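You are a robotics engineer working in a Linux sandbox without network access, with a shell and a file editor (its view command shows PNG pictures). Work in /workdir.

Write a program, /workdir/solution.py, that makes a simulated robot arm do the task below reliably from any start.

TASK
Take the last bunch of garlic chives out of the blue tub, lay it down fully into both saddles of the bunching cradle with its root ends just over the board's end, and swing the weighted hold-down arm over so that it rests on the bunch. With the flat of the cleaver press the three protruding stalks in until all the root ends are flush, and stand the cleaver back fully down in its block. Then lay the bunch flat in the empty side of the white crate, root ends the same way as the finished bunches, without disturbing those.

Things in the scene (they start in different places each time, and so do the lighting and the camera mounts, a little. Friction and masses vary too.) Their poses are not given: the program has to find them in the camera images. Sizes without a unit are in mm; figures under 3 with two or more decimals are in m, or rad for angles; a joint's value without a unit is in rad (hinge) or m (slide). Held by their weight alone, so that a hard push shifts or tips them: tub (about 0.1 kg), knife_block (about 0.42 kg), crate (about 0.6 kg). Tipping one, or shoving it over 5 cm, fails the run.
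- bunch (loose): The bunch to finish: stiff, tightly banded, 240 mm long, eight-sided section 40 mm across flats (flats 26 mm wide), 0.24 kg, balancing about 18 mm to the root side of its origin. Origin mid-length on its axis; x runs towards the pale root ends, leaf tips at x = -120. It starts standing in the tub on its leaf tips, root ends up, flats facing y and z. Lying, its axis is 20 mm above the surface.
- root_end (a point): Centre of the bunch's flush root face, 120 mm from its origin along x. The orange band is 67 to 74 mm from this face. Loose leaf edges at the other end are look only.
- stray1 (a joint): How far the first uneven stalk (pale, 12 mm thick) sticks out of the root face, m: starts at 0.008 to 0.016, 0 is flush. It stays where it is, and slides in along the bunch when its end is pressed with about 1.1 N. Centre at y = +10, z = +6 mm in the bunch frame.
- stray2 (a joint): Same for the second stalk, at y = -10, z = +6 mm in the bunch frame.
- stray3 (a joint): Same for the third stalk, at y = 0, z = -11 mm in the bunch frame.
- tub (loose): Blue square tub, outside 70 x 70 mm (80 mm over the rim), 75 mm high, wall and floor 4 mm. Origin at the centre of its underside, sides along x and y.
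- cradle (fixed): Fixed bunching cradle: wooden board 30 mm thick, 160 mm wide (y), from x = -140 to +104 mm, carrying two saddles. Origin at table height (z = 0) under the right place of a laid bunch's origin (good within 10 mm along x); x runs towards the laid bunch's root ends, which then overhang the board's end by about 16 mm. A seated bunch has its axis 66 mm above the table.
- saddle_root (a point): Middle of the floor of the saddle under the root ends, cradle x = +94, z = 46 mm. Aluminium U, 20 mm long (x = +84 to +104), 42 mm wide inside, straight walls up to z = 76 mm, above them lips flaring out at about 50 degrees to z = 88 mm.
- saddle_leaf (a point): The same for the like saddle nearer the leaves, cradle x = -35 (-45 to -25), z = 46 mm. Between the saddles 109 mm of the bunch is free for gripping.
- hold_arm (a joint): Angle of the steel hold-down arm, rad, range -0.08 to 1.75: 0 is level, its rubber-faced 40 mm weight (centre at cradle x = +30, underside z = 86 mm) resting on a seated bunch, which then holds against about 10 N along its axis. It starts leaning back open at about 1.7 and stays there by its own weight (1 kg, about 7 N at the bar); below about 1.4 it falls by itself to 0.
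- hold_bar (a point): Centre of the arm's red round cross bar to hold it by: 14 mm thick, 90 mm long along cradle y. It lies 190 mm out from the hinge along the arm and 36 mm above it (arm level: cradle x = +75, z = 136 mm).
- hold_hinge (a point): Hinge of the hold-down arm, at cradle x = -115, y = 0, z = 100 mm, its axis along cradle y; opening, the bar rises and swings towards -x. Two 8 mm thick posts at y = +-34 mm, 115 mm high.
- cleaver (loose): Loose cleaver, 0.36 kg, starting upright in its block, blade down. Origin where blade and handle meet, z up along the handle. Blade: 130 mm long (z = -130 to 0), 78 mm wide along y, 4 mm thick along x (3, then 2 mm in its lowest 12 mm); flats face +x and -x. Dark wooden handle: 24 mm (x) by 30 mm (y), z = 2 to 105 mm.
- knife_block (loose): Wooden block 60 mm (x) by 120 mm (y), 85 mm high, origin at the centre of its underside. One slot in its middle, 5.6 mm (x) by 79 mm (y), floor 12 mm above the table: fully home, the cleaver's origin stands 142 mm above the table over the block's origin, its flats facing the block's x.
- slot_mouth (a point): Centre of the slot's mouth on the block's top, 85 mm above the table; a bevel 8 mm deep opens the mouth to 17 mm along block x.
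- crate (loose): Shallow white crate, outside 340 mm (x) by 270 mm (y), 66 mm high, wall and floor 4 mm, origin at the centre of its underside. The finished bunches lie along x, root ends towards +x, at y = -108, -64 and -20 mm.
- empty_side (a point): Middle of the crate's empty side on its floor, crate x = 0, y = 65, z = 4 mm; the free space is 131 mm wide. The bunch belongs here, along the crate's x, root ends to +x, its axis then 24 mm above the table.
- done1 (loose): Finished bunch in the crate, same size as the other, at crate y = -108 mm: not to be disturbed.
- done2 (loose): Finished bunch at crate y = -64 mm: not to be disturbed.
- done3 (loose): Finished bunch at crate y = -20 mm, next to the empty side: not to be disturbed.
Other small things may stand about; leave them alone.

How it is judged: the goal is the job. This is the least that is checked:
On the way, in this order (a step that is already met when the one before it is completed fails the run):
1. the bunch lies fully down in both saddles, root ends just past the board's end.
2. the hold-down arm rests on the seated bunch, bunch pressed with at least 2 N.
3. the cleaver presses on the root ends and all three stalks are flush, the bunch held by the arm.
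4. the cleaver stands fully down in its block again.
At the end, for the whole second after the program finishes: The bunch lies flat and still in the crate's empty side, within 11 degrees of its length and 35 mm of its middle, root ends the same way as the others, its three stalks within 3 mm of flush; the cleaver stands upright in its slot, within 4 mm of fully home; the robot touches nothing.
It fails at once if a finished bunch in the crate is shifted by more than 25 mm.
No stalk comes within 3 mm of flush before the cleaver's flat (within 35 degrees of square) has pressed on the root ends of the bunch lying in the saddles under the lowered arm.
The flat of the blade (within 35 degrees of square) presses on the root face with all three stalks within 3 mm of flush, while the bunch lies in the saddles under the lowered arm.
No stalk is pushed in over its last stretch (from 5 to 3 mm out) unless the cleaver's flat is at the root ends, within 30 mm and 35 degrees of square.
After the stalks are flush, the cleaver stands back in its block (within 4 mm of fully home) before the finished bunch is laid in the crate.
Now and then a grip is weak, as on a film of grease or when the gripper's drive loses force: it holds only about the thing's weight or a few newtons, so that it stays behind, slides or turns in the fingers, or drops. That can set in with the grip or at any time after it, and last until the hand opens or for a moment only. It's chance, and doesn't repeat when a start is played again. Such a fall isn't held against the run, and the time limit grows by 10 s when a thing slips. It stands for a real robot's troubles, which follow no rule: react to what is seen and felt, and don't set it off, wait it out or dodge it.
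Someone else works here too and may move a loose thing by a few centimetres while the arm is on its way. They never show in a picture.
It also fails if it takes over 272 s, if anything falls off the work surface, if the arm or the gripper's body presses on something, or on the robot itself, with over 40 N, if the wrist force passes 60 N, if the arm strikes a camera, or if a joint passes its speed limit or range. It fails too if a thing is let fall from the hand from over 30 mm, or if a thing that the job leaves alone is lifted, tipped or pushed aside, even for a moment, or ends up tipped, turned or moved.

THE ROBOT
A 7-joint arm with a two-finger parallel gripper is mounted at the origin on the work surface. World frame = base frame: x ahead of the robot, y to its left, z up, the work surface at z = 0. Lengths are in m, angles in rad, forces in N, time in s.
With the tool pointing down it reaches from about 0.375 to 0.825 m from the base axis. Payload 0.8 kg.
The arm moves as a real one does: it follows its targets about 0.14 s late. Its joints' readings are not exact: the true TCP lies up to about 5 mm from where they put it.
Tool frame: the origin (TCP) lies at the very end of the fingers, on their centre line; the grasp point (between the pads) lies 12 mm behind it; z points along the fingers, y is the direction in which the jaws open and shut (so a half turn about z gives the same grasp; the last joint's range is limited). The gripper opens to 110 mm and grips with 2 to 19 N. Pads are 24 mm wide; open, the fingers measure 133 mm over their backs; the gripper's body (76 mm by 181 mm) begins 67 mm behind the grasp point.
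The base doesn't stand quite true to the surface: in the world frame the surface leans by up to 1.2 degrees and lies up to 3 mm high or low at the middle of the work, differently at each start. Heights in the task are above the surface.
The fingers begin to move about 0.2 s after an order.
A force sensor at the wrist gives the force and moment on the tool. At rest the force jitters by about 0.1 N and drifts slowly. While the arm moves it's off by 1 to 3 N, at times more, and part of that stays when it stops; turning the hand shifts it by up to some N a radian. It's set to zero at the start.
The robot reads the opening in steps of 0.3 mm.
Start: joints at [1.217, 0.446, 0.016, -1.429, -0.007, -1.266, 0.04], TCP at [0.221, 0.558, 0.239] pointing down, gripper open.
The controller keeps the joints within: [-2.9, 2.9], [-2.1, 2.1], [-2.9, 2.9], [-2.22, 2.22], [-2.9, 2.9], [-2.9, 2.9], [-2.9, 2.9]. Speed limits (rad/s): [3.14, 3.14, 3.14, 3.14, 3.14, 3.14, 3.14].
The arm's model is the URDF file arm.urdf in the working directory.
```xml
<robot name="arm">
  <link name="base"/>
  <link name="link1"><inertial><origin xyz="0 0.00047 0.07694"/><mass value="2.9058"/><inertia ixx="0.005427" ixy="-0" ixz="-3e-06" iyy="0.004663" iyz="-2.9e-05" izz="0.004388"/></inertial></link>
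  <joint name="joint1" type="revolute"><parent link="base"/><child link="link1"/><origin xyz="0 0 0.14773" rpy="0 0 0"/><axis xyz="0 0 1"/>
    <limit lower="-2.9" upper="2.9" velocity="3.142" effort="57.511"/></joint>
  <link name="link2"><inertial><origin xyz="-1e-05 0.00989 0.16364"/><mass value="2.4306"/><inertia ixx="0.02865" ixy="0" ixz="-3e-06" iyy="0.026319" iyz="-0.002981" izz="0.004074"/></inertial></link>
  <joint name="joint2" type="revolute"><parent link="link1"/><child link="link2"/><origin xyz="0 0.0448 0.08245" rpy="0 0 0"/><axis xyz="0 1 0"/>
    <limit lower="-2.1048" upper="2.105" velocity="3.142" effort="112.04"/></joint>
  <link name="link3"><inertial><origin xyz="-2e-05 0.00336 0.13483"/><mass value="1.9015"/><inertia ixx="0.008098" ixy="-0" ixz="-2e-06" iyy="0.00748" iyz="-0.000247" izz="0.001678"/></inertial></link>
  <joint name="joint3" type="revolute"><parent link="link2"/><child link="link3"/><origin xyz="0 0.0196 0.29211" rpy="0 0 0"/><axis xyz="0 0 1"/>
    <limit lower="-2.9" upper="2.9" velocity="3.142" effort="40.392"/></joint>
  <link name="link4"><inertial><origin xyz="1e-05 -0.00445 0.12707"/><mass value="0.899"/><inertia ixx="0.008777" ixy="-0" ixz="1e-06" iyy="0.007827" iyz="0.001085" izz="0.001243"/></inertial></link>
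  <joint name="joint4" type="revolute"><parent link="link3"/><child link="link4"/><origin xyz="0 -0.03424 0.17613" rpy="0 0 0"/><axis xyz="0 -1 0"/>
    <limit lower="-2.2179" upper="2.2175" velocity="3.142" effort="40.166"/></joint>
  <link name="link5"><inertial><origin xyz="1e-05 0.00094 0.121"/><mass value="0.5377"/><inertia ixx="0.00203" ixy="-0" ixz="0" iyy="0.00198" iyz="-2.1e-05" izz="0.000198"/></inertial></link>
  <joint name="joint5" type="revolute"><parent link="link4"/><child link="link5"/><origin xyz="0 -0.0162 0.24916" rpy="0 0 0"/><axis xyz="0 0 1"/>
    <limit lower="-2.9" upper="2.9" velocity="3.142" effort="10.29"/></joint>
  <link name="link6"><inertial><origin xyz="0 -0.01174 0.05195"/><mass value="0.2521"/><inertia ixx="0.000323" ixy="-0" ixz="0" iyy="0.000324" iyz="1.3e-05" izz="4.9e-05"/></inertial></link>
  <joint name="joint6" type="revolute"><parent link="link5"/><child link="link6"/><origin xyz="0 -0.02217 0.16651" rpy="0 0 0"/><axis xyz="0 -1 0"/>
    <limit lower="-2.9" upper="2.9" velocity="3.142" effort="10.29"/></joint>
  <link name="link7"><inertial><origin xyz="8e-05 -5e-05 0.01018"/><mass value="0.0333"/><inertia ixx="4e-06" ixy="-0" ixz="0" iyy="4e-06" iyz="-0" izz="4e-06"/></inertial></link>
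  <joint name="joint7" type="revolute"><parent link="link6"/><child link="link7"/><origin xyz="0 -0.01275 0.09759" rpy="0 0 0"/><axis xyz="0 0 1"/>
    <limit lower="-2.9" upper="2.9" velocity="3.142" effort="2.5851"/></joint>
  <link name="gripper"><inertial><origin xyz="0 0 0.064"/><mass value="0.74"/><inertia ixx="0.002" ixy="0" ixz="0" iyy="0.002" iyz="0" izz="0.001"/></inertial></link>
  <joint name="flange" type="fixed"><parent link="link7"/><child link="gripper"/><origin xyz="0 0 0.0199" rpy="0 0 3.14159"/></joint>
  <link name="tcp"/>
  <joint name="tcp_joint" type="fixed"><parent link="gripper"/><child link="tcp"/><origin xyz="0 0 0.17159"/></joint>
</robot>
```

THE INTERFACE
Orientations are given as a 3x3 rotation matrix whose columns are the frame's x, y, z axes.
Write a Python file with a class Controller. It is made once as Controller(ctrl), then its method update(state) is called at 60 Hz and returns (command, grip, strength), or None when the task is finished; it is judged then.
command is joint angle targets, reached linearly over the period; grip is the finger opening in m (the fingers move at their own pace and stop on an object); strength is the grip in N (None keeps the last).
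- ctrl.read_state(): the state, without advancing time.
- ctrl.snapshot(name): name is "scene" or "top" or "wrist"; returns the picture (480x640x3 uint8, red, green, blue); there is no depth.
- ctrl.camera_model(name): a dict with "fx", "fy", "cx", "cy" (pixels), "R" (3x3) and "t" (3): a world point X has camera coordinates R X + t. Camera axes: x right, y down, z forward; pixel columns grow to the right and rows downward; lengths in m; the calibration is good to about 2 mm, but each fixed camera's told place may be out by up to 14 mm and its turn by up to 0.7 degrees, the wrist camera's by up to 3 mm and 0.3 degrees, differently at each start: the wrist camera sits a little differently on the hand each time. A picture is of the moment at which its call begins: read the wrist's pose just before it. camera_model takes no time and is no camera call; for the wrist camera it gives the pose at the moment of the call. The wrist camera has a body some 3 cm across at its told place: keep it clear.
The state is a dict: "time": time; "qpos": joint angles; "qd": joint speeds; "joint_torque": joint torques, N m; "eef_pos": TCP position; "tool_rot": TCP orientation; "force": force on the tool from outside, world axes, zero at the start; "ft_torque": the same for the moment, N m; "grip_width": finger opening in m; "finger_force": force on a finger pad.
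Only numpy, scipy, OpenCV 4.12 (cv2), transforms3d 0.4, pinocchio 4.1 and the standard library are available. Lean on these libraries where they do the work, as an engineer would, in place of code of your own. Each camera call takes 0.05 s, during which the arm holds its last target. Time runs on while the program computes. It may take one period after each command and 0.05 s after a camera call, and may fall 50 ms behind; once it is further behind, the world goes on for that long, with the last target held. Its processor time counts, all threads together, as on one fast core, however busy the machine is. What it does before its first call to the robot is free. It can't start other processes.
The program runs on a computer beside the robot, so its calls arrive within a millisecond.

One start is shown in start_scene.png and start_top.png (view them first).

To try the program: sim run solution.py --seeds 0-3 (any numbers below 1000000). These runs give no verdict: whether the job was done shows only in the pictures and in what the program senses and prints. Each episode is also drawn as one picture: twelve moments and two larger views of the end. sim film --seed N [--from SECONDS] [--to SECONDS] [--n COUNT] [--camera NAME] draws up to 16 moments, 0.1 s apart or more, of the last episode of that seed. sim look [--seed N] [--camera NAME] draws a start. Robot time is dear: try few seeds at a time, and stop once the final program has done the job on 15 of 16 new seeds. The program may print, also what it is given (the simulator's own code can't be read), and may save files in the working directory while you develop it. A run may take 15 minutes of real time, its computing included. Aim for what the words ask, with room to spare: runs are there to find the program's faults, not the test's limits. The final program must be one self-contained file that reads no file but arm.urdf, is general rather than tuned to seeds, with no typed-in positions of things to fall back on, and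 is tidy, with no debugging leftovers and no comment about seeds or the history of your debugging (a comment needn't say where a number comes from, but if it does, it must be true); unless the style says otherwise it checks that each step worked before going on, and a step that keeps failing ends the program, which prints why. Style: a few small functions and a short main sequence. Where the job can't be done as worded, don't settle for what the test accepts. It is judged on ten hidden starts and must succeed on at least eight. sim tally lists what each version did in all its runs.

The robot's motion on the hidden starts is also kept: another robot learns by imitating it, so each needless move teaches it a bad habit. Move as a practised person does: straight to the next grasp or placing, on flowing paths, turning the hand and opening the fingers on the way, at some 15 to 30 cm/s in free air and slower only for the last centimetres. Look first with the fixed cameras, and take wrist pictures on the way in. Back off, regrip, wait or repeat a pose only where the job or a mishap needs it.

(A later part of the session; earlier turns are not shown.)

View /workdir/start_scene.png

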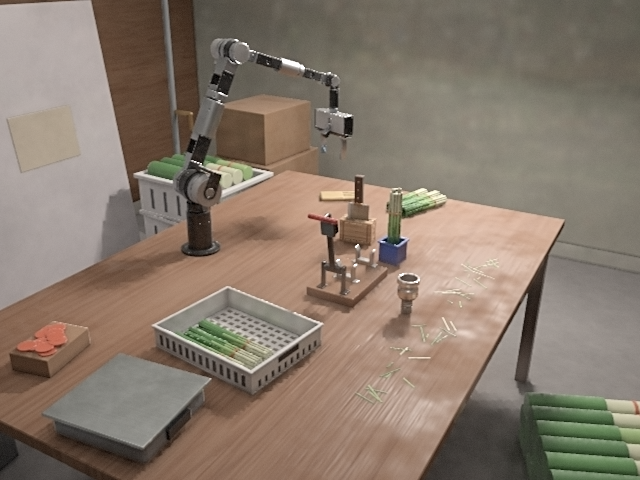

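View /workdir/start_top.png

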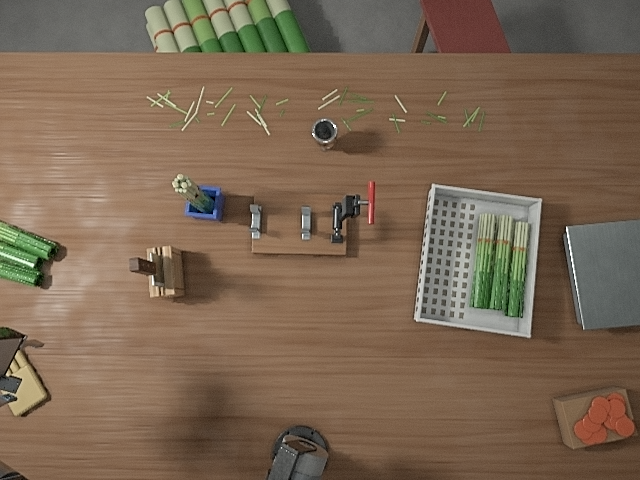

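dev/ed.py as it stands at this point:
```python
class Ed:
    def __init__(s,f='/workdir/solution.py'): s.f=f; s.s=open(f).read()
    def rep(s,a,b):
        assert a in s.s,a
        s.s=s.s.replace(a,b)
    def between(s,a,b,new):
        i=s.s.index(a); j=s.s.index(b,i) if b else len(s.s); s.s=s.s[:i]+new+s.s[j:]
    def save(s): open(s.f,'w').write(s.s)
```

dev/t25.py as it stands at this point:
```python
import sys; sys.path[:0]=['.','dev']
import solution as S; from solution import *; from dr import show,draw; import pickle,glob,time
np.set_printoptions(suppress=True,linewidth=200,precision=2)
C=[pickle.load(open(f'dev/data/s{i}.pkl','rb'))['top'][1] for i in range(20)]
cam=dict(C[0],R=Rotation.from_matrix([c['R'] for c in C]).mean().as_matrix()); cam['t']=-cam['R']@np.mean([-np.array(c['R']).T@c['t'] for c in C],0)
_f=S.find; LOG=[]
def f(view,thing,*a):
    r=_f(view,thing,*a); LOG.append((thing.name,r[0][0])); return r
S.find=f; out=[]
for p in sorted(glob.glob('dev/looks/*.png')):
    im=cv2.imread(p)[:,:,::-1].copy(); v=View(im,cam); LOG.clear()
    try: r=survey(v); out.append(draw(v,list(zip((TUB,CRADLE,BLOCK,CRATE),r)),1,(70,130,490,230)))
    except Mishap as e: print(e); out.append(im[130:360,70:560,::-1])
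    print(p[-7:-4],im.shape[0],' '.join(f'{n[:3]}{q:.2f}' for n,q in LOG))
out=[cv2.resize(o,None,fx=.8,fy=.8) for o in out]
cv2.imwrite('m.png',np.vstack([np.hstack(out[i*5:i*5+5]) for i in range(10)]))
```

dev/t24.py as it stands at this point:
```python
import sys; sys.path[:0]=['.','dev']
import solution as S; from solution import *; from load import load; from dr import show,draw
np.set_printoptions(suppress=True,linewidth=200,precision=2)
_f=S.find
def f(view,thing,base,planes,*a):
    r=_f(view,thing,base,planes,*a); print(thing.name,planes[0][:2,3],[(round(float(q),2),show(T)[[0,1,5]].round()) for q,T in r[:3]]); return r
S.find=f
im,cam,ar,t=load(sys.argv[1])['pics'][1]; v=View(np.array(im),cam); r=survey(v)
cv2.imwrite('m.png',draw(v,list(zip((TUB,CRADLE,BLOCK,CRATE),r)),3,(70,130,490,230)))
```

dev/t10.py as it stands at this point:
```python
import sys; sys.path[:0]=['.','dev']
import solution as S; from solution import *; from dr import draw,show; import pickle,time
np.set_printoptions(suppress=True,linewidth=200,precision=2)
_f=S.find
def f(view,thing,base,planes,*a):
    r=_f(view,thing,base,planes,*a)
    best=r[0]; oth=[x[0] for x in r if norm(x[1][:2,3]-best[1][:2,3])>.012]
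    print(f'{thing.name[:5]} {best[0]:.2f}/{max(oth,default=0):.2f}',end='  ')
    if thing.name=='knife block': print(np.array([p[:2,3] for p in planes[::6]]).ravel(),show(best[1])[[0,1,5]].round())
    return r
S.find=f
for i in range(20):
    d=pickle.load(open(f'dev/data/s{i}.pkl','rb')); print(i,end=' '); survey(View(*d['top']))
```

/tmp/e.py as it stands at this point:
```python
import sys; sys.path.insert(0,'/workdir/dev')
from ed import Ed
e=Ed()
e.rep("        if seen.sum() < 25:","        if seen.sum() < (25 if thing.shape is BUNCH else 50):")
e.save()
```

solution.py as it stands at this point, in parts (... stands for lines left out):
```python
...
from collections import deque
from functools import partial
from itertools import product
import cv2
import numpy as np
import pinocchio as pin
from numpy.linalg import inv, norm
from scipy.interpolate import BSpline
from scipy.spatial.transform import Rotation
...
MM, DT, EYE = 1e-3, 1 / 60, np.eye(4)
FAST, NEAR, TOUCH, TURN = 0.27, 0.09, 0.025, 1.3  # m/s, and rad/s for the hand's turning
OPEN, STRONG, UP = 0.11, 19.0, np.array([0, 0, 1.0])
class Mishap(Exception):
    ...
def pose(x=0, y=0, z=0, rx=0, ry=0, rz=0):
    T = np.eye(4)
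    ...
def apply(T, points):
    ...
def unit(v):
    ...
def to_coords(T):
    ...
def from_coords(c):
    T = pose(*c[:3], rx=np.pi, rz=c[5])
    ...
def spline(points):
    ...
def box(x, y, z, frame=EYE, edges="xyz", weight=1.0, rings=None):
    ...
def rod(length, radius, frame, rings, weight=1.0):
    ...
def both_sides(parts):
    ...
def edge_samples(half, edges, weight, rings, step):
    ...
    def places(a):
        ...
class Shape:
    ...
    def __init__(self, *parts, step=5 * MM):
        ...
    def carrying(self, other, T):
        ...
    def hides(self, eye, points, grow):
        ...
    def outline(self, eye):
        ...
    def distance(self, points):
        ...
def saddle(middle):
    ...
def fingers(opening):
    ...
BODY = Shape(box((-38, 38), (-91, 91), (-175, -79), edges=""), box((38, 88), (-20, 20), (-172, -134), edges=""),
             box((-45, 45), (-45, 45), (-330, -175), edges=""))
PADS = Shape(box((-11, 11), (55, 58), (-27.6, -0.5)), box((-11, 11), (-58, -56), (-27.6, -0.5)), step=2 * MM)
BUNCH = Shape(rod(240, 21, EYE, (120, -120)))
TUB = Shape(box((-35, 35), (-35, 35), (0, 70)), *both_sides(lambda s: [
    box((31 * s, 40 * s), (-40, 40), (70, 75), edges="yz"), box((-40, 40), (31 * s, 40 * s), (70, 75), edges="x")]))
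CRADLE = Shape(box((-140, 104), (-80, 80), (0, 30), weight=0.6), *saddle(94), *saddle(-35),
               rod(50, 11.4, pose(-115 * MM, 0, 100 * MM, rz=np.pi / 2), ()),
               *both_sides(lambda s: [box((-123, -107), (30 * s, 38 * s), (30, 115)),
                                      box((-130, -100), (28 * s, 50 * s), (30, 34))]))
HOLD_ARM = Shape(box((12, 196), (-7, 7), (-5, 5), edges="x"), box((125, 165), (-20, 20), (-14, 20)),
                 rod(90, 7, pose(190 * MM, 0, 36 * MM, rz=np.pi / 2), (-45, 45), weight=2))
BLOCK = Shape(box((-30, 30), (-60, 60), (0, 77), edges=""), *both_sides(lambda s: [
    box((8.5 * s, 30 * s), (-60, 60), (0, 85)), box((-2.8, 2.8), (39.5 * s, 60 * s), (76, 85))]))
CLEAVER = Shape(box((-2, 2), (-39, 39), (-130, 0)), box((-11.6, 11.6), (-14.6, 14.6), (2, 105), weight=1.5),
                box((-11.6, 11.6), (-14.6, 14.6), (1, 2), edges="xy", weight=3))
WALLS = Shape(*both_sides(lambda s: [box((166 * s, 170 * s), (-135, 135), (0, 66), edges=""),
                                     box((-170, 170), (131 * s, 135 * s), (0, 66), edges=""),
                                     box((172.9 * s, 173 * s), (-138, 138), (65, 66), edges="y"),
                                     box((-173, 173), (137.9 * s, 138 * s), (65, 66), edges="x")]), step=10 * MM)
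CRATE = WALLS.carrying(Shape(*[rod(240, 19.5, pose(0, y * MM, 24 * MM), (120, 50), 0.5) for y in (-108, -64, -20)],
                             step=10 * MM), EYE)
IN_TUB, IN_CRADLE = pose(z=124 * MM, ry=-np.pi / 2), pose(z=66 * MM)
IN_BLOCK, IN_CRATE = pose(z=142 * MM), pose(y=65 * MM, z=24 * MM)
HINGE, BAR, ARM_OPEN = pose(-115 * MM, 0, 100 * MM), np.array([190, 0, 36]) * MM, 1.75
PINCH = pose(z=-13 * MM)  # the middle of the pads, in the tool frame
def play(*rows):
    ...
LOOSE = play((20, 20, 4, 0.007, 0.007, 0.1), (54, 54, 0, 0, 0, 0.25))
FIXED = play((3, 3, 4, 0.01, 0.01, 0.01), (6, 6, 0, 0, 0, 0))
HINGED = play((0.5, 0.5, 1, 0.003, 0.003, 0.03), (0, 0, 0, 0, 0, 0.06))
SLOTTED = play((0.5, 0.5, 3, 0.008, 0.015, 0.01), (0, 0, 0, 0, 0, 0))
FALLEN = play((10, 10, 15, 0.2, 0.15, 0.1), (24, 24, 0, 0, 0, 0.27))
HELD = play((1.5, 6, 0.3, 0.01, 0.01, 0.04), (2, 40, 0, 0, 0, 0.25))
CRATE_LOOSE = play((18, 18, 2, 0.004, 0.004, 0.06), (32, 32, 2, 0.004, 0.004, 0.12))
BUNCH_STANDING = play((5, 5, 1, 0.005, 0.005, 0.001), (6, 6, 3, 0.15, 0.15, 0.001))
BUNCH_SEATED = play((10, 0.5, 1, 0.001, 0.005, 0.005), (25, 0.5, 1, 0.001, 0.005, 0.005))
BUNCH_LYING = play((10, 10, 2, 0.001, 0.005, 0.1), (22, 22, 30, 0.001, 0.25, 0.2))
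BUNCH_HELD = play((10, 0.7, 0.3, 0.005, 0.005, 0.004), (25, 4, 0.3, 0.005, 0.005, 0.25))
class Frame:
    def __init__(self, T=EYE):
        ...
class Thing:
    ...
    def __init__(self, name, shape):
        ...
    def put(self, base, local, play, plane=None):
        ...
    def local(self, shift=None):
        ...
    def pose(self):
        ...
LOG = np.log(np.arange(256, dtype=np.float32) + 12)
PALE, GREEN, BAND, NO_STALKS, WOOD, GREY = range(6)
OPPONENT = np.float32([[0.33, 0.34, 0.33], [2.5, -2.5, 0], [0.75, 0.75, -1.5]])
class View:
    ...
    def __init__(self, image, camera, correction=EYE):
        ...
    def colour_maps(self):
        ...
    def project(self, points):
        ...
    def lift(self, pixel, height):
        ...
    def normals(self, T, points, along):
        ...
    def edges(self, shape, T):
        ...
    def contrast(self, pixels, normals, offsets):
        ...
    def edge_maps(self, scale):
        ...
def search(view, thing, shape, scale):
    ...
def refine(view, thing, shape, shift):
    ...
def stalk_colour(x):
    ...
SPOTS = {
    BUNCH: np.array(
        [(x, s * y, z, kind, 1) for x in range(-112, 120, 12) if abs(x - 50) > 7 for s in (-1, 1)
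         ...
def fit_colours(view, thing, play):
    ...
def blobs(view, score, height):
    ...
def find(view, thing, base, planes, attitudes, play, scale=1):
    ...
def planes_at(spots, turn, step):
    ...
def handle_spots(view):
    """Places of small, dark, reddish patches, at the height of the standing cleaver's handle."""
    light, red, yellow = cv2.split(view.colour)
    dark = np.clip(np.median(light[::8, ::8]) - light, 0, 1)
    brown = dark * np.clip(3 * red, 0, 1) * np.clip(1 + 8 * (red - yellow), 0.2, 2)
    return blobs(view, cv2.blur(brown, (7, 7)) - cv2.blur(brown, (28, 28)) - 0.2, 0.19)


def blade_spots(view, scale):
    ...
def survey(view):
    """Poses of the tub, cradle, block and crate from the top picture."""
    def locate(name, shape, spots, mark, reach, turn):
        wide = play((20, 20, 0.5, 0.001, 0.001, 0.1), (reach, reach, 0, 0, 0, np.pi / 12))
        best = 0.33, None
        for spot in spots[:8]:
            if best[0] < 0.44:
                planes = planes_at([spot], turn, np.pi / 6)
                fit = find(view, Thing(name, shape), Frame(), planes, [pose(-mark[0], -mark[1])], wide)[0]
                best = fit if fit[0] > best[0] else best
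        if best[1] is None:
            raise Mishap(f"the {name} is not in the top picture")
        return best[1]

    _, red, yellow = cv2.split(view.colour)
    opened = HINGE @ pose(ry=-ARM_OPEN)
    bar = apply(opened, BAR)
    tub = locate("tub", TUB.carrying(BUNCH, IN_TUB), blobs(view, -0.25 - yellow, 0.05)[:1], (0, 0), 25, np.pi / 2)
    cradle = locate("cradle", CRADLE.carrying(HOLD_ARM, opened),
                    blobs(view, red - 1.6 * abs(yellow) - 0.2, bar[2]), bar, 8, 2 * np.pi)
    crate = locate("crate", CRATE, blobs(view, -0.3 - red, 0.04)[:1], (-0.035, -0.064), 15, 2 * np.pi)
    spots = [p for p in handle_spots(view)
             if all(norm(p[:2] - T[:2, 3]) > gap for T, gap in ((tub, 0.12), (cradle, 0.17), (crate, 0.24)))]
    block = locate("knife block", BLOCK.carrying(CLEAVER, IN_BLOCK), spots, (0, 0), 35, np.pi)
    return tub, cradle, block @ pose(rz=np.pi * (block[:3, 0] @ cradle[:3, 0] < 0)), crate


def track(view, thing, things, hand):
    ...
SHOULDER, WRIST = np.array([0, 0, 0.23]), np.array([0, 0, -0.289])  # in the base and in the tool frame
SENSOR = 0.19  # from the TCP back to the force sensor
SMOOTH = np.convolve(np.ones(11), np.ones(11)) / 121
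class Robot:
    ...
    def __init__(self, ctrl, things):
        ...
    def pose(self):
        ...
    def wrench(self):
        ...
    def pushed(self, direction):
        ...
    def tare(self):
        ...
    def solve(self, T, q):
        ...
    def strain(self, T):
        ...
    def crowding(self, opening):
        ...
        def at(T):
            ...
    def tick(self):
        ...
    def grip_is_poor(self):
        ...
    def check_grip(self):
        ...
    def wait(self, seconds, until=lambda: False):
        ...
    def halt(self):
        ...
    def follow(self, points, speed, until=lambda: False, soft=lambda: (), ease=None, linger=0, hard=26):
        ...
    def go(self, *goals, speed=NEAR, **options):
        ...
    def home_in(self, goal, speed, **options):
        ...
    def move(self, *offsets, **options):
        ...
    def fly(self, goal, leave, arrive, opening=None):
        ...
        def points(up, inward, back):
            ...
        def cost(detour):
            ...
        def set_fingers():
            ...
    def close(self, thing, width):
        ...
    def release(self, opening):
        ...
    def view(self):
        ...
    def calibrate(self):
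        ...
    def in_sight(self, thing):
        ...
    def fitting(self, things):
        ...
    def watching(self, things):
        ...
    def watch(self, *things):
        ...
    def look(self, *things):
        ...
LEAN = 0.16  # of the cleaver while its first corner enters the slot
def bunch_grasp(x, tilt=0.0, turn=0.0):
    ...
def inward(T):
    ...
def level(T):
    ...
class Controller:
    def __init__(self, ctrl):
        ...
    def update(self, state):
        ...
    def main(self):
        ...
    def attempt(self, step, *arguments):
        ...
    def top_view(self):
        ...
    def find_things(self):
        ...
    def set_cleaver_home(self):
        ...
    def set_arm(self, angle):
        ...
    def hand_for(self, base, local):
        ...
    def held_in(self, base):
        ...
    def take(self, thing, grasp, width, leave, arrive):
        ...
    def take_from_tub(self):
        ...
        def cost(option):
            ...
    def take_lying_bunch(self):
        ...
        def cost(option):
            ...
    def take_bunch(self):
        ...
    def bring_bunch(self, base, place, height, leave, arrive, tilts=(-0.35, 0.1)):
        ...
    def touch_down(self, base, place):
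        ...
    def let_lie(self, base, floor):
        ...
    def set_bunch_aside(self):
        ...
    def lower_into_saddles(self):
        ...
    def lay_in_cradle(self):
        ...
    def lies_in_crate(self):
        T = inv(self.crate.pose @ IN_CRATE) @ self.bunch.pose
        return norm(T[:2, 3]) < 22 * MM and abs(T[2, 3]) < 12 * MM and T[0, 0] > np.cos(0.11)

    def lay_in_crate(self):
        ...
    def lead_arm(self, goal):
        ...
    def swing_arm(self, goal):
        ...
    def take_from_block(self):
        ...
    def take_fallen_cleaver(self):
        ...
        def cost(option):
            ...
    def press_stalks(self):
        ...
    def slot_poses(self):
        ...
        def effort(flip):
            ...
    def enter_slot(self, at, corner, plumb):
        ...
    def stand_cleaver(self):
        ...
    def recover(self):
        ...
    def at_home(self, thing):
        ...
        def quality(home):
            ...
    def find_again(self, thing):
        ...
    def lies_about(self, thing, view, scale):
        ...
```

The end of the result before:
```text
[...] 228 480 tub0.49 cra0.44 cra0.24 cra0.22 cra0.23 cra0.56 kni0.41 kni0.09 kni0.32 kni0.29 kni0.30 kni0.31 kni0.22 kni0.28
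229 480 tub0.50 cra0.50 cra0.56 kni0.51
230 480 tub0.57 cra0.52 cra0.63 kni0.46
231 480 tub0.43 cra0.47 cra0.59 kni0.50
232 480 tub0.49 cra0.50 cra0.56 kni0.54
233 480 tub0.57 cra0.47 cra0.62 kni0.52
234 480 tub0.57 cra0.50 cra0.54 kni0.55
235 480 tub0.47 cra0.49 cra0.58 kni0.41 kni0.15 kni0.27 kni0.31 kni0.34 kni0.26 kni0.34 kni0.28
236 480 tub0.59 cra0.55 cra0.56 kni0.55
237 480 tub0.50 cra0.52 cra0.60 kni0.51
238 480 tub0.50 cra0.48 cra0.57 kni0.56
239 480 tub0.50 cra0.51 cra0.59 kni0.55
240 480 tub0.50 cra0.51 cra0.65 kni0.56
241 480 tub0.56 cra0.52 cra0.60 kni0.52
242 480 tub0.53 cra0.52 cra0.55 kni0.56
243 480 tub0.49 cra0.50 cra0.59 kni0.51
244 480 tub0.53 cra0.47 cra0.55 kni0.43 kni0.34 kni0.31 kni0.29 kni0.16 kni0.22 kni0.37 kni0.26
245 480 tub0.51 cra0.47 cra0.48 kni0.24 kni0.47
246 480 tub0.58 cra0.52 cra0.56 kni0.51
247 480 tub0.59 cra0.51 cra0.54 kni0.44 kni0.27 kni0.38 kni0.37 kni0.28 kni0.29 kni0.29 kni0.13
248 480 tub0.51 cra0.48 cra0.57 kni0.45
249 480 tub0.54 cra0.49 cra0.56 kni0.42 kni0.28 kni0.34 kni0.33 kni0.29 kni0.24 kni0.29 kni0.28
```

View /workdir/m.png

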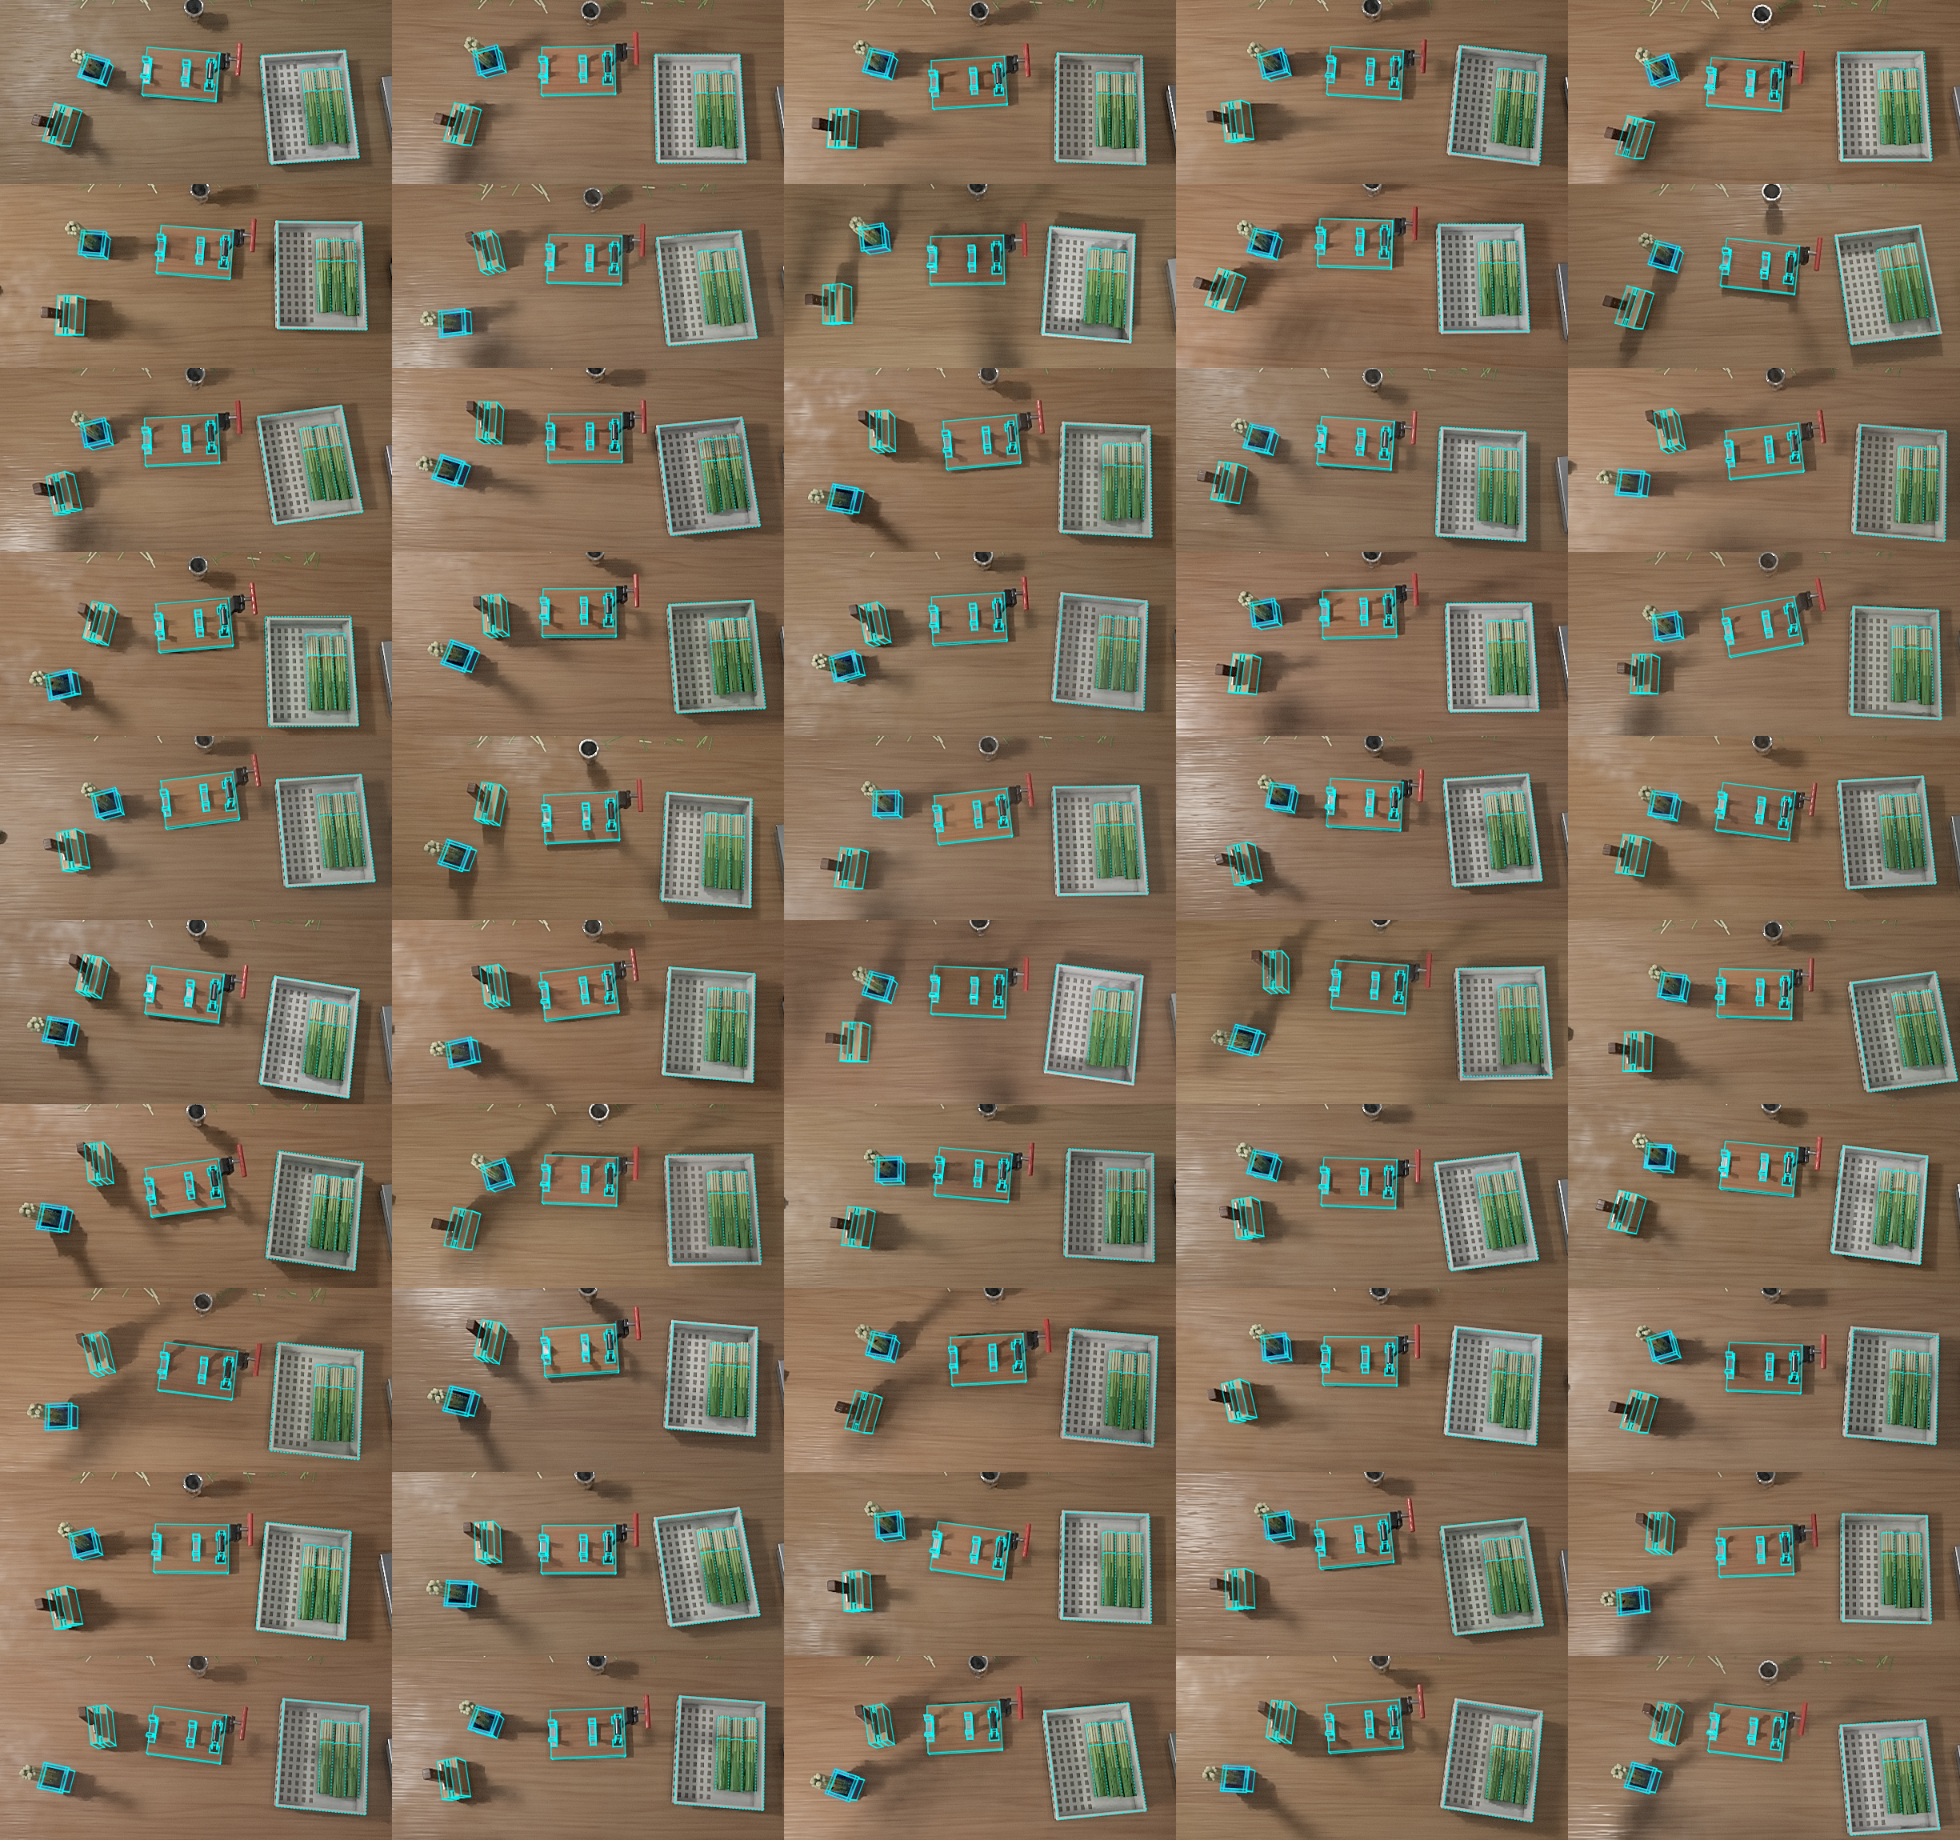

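```bash
cd /workdir && cat > /tmp/e.py <<'EOF'
import sys; sys.path.insert(0,'/workdir/dev')
from ed import Ed
e=Ed()
e.rep("if best[0] < 0.44:","if best[0] < 0.4:")
e.rep("(28, 28)) - 0.2, 0.19)","(28, 28)) - 0.17, 0.19)")
e.rep('''    block = locate("knife block"''','''    spots = sorted(spots[:8], key=lambda p: norm(p[:2] - cradle[:2, 3]))
    block = locate("knife block"''')
e.rep("norm(T[:2, 3]) < 22 * MM and abs(T[2, 3]) < 12 * MM and T[0, 0] > np.cos(0.11)","norm(T[:2, 3]) < 24 * MM and abs(T[2, 3]) < 12 * MM and T[0, 0] > np.cos(0.13)")
e.save()
EOF
python3 /tmp/e.py; python3 dev/t25.py | awk '{print $1,$6,$7,$8,$9}' | tr '\n' ';'; echo; python3 dev/t24.py 1001 | tail -2; python3 dev/t10.py | grep -o "knife.*" | cut -c1-60 | tr '\n' ';'; echo; awk 'length>120{print FNR": "length}' solution.py; python3 dev/dry.py 0 5
```

```text
200 kni0.38 kni0.56  ;201 kni0.24 kni0.25 kni0.28 kni0.56;202 kni0.29 kni0.39 kni0.29 kni0.58;203 kni0.26 kni0.39 kni0.24 kni0.53;204 kni0.32 kni0.36 kni0.28 kni0.54;205 kni0.39 kni0.30 kni0.57 ;206 kni0.24 kni0.24 kni0.41 ;207 kni0.48   ;208 kni0.30 kni0.38 kni0.25 kni0.25;209 kni0.24 kni0.56  ;210 kni0.38 kni0.27 kni0.54 ;211 kni0.42   ;212 kni0.25 kni0.29 kni0.49 ;213 kni0.24 kni0.49  ;214 kni0.35 kni0.26 kni0.24 kni0.44;215 kni0.29 kni0.47  ;216 kni0.29 kni0.48  ;217 kni0.41   ;218 kni0.27 kni0.36 kni0.27 kni0.56;219 kni0.24 kni0.22 kni0.44 ;220 kni0.23 kni0.48  ;221 kni0.26 kni0.48  ;222 kni0.26 kni0.20 kni0.50 ;223 kni0.25 kni0.47  ;224 kni0.27 kni0.51  ;225 kni0.28 kni0.30 kni0.50 ;226 kni0.26 kni0.28 kni0.50 ;227 kni0.28 kni0.26 kni0.24 kni0.48;228 kni0.28 kni0.41  ;229 kni0.39 kni0.26 kni0.51 ;230 kni0.27 kni0.45  ;231 kni0.29 kni0.50  ;232 kni0.41   ;233 kni0.27 kni0.26 kni0.52 ;234 kni0.27 kni0.55  ;235 kni0.27 kni0.26 kni0.41 ;236 kni0.26 kni0.55  ;237 kni0.35 kni0.28 kni0.51 ;238 kni0.29 kni0.26 kni0.29 kni0.56;239 kni0.28 kni0.42  ;240 kni0.28 kni0.25 kni0.30 kni0.56;241 kni0.28 kni0.40  ;242 kni0.38 kni0.27 kni0.30 kni0.56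;243 kni0.28 kni0.27 kni0.27 kni0.51;244 kni0.37 kni0.26 kni0.43 ;245 kni0.28 kni0.25 kni0.47 ;246 kni0.20 kni0.24 kni0.28 kni0.52;247 kni0.27 kni0.37 kni0.25 kni0.44;248 kni0.27 kni0.36 kni0.45 ;249 kni0.24 kni0.42  ;
crate [ 0.43 -0.5 ] [(0.58, array([ 480., -447.,   -3.])), (0.3, array([ 478., -434.,  -10.])), (0.25, array([ 486., -525.,  -93.]))]
knife block [0.6  0.24] [(0.41, array([604., 243.,  99.])), (0.41, array([604., 243.,  99.])), (0.31, array([601., 237.,  61.]))]
knife 0.28/0.28  [0.58 0.2 ] [593. 250.  14.];knife 0.30/0.26  [0.65 0.22] [633. 270.  61.];knife 0.52/0.00  [0.65 0.29] [652. 294. 102.];knife 0.54/0.00  [0.42 0.42] [419. 409.  84.];knife 0.25/0.24  [ 0.74 -0.1 ] [764. -54. 120.];knife 0.32/0.29  [0.43 0.26] [419. 301.  -6.];knife 0.55/0.36  [0.46 0.35] [458. 358.  87.];knife 0.50/0.35  [0.6  0.26] [596. 262.  88.];knife 0.32/0.31  [0.57 0.21] [554. 262. 152.];knife 0.51/0.00  [0.61 0.28] [612. 294.  87.];knife 0.26/0.25  [0.58 0.2 ] [566. 239.   5.];knife 0.53/0.33  [0.64 0.27] [643. 279.  87.];knife 0.32/0.29  [ 0.63 -0.22] [ 623. -193.   44.];knife 0.24/0.21  [0.43 0.28] [458. 300.  73.];knife 0.50/0.00  [0.44 0.38] [434. 378.  74.];knife 0.24/0.16  [ 0.74 -0.14] [752. -95. 103.];knife 0.24/0.23  [0.43 0.24] [454. 269.  65.];knife 0.53/0.38  [0.45 0.33] [450. 339.  82.];knife 0.39/0.39  [ 0.62 -0.18] [ 614. -146.   37.];knife 0.52/0.00  [0.62 0.25] [619. 256.  79.];knife 0.44/0.42  [ 0.66 -0.21] [ 652. -163.   51.];knife 0.25/0.24  [0.61 0.21] [594. 253. 151.];knife 0.45/0.35  [0.64 0.28] [643. 293.  92.];knife 0.38/0.37  [ 0.54 -0.19] [ 568. -168.   -4.];knife 0.49/0.33  [0.6  0.27] [604. 268.  96.];knife 0.40/0.38  [ 0.57 -0.16] [ 567. -117.   59.];knife 0.26/0.23  [0.43 0.3 ] [440. 316.  67.];knife 0.51/0.00  [0.41 0.39] [414. 389.  76.];knife 0.47/0.32  [0.65 0.27] [656. 276.  76.];knife 0.30/0.26  [0.41 0.29] [375. 332.   3.];knife 0.29/0.28  [0.34 0.3 ] [379. 330.  98.];knife 0.54/0.00  [0.42 0.4 ] [426. 398.  96.];knife 0.48/0.00  [0.64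 0.29] [640. 296.  92.];knife 0.27/0.26  [0.4  0.28] [418. 299. 141.];knife 0.23/0.19  [0.33 0.3 ] [343. 321.  11.];knife 0.57/0.00  [0.39 0.38] [394. 383.  78.];knife 0.27/0.24  [0.46 0.29] [443. 328.  72.];knife 0.48/0.31  [0.41 0.37] [410. 379.  76.];knife 0.43/0.37  [ 0.58 -0.17] [ 575. -131.   63.];knife 0.40/0.36  [ 0.58 -0.16] [ 613. -134.   82.];
0 zmax=0.39 T=39.3 qd=1.77 lim=0.32 min|q6|=0.82  | tub8 cra14 hol20 | cra19 hol10 | cle23 hol10 | kni0 bun26 | cra20 bun5 | cle25 hol10 | hol10 | cra0 hol16
5 zmax=0.28 T=39.5 qd=2.12 lim=0.20 min|q6|=0.86  | tub8 cra14 hol20 | cra19 hol10 | cle21 hol10 | kni0 bun26 | cra20 bun5 | cle22 hol10 | hol10 | cra0 hol15
```

```bash
cd /workdir && cat > /tmp/e.py <<'EOF'
import sys; sys.path.insert(0,'/workdir/dev')
from ed import Ed
e=Ed()
e.rep("(28, 28)) - 0.17, 0.19)","(28, 28)) - 0.2, 0.19)")
e.between('''    spots = [p for p in handle_spots''','''    block = locate("knife block"''','''    taken = (tub, 0.12), (cradle, 0.17), (cradle @ opened, 0.17), (crate, 0.24)
    spots = [p for p in handle_spots(view) if all(norm(p[:2] - T[:2, 3]) > gap for T, gap in taken)]
''')
e.save()
EOF
python3 /tmp/e.py; python3 dev/t25.py | awk '{print $1,$6,$7,$8,$9}' | tr '\n' ';'; echo; python3 dev/t24.py 1001 | tail -1; python3 dev/t10.py | grep -o "knife.*" | cut -c1-60 | tr '\n' ';'; python3 dev/t25.py >/dev/null
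```

View /workdir/m.png

```text
200 kni0.56   ;201 kni0.56   ;202 kni0.58   ;203 kni0.53   ;204 kni0.54   ;205 kni0.57   ;206 kni0.41   ;207 kni0.48   ;208 kni0.54   ;209 kni0.56   ;210 kni0.54   ;211 kni0.50   ;212 kni0.49   ;213 kni0.49   ;214 kni0.23 kni0.44  ;215 kni0.47   ;216 kni0.19 kni0.47  ;217 kni0.49   ;218 kni0.56   ;219 kni0.44   ;220 kni0.48   ;221 kni0.48   ;222 kni0.50   ;223 kni0.26 kni0.47  ;224 kni0.51   ;225 kni0.50   ;226 kni0.50   ;227 kni0.29 kni0.48  ;228 kni0.41   ;229 kni0.51   ;230 kni0.46   ;231 kni0.50   ;232 kni0.54   ;233 kni0.52   ;234 kni0.55   ;235 kni0.41   ;236 kni0.55   ;237 kni0.51   ;238 kni0.56   ;239 kni0.55   ;240 kni0.56   ;241 kni0.52   ;242 kni0.56   ;243 kni0.51   ;244 kni0.43   ;245 kni0.24 kni0.47  ;246 kni0.51   ;247 kni0.44   ;248 kni0.45   ;249 kni0.42   ;
knife block [0.61 0.24] [(0.41, array([604., 243.,  99.])), (0.41, array([604., 243.,  99.])), (0.31, array([601., 237.,  63.]))]
knife 0.52/0.00  [0.65 0.29] [652. 294. 102.];knife 0.54/0.00  [0.42 0.42] [419. 409.  84.];knife 0.55/0.36  [0.46 0.35] [458. 358.  87.];knife 0.30/0.28  [0.01 0.55] [  2. 590.   3.];knife 0.50/0.35  [0.6  0.26] [596. 262.  88.];knife 0.51/0.00  [0.61 0.28] [612. 294.  86.];knife 0.53/0.36  [0.64 0.27] [643. 279.  87.];knife 0.50/0.00  [0.44 0.38] [434. 378.  74.];knife 0.53/0.37  [0.45 0.33] [450. 339.  82.];knife 0.52/0.00  [0.62 0.25] [619. 256.  79.];knife 0.60/0.33  [0.47 0.39] [473. 398.  72.];knife 0.30/0.24  [-0.01  0.59] [-22. 615.  14.];knife 0.45/0.27  [0.64 0.28] [643. 293.  92.];knife 0.49/0.00  [0.6  0.27] [604. 268.  96.];knife 0.51/0.00  [0.41 0.39] [414. 389.  76.];knife 0.47/0.32  [0.65 0.27] [656. 276.  75.];knife 0.53/0.00  [0.42 0.4 ] [426. 398.  96.];knife 0.48/0.00  [0.64 0.29] [640. 296.  92.];knife 0.57/0.00  [0.39 0.38] [394. 383.  78.];knife 0.48/0.31  [0.41 0.37] [410. 379.  76.];knife 0.51/0.00  [0.44 0.39] [437. 384. 104.];knife 0.49/0.33  [0.45 0.39] [449. 400.  88.];
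```

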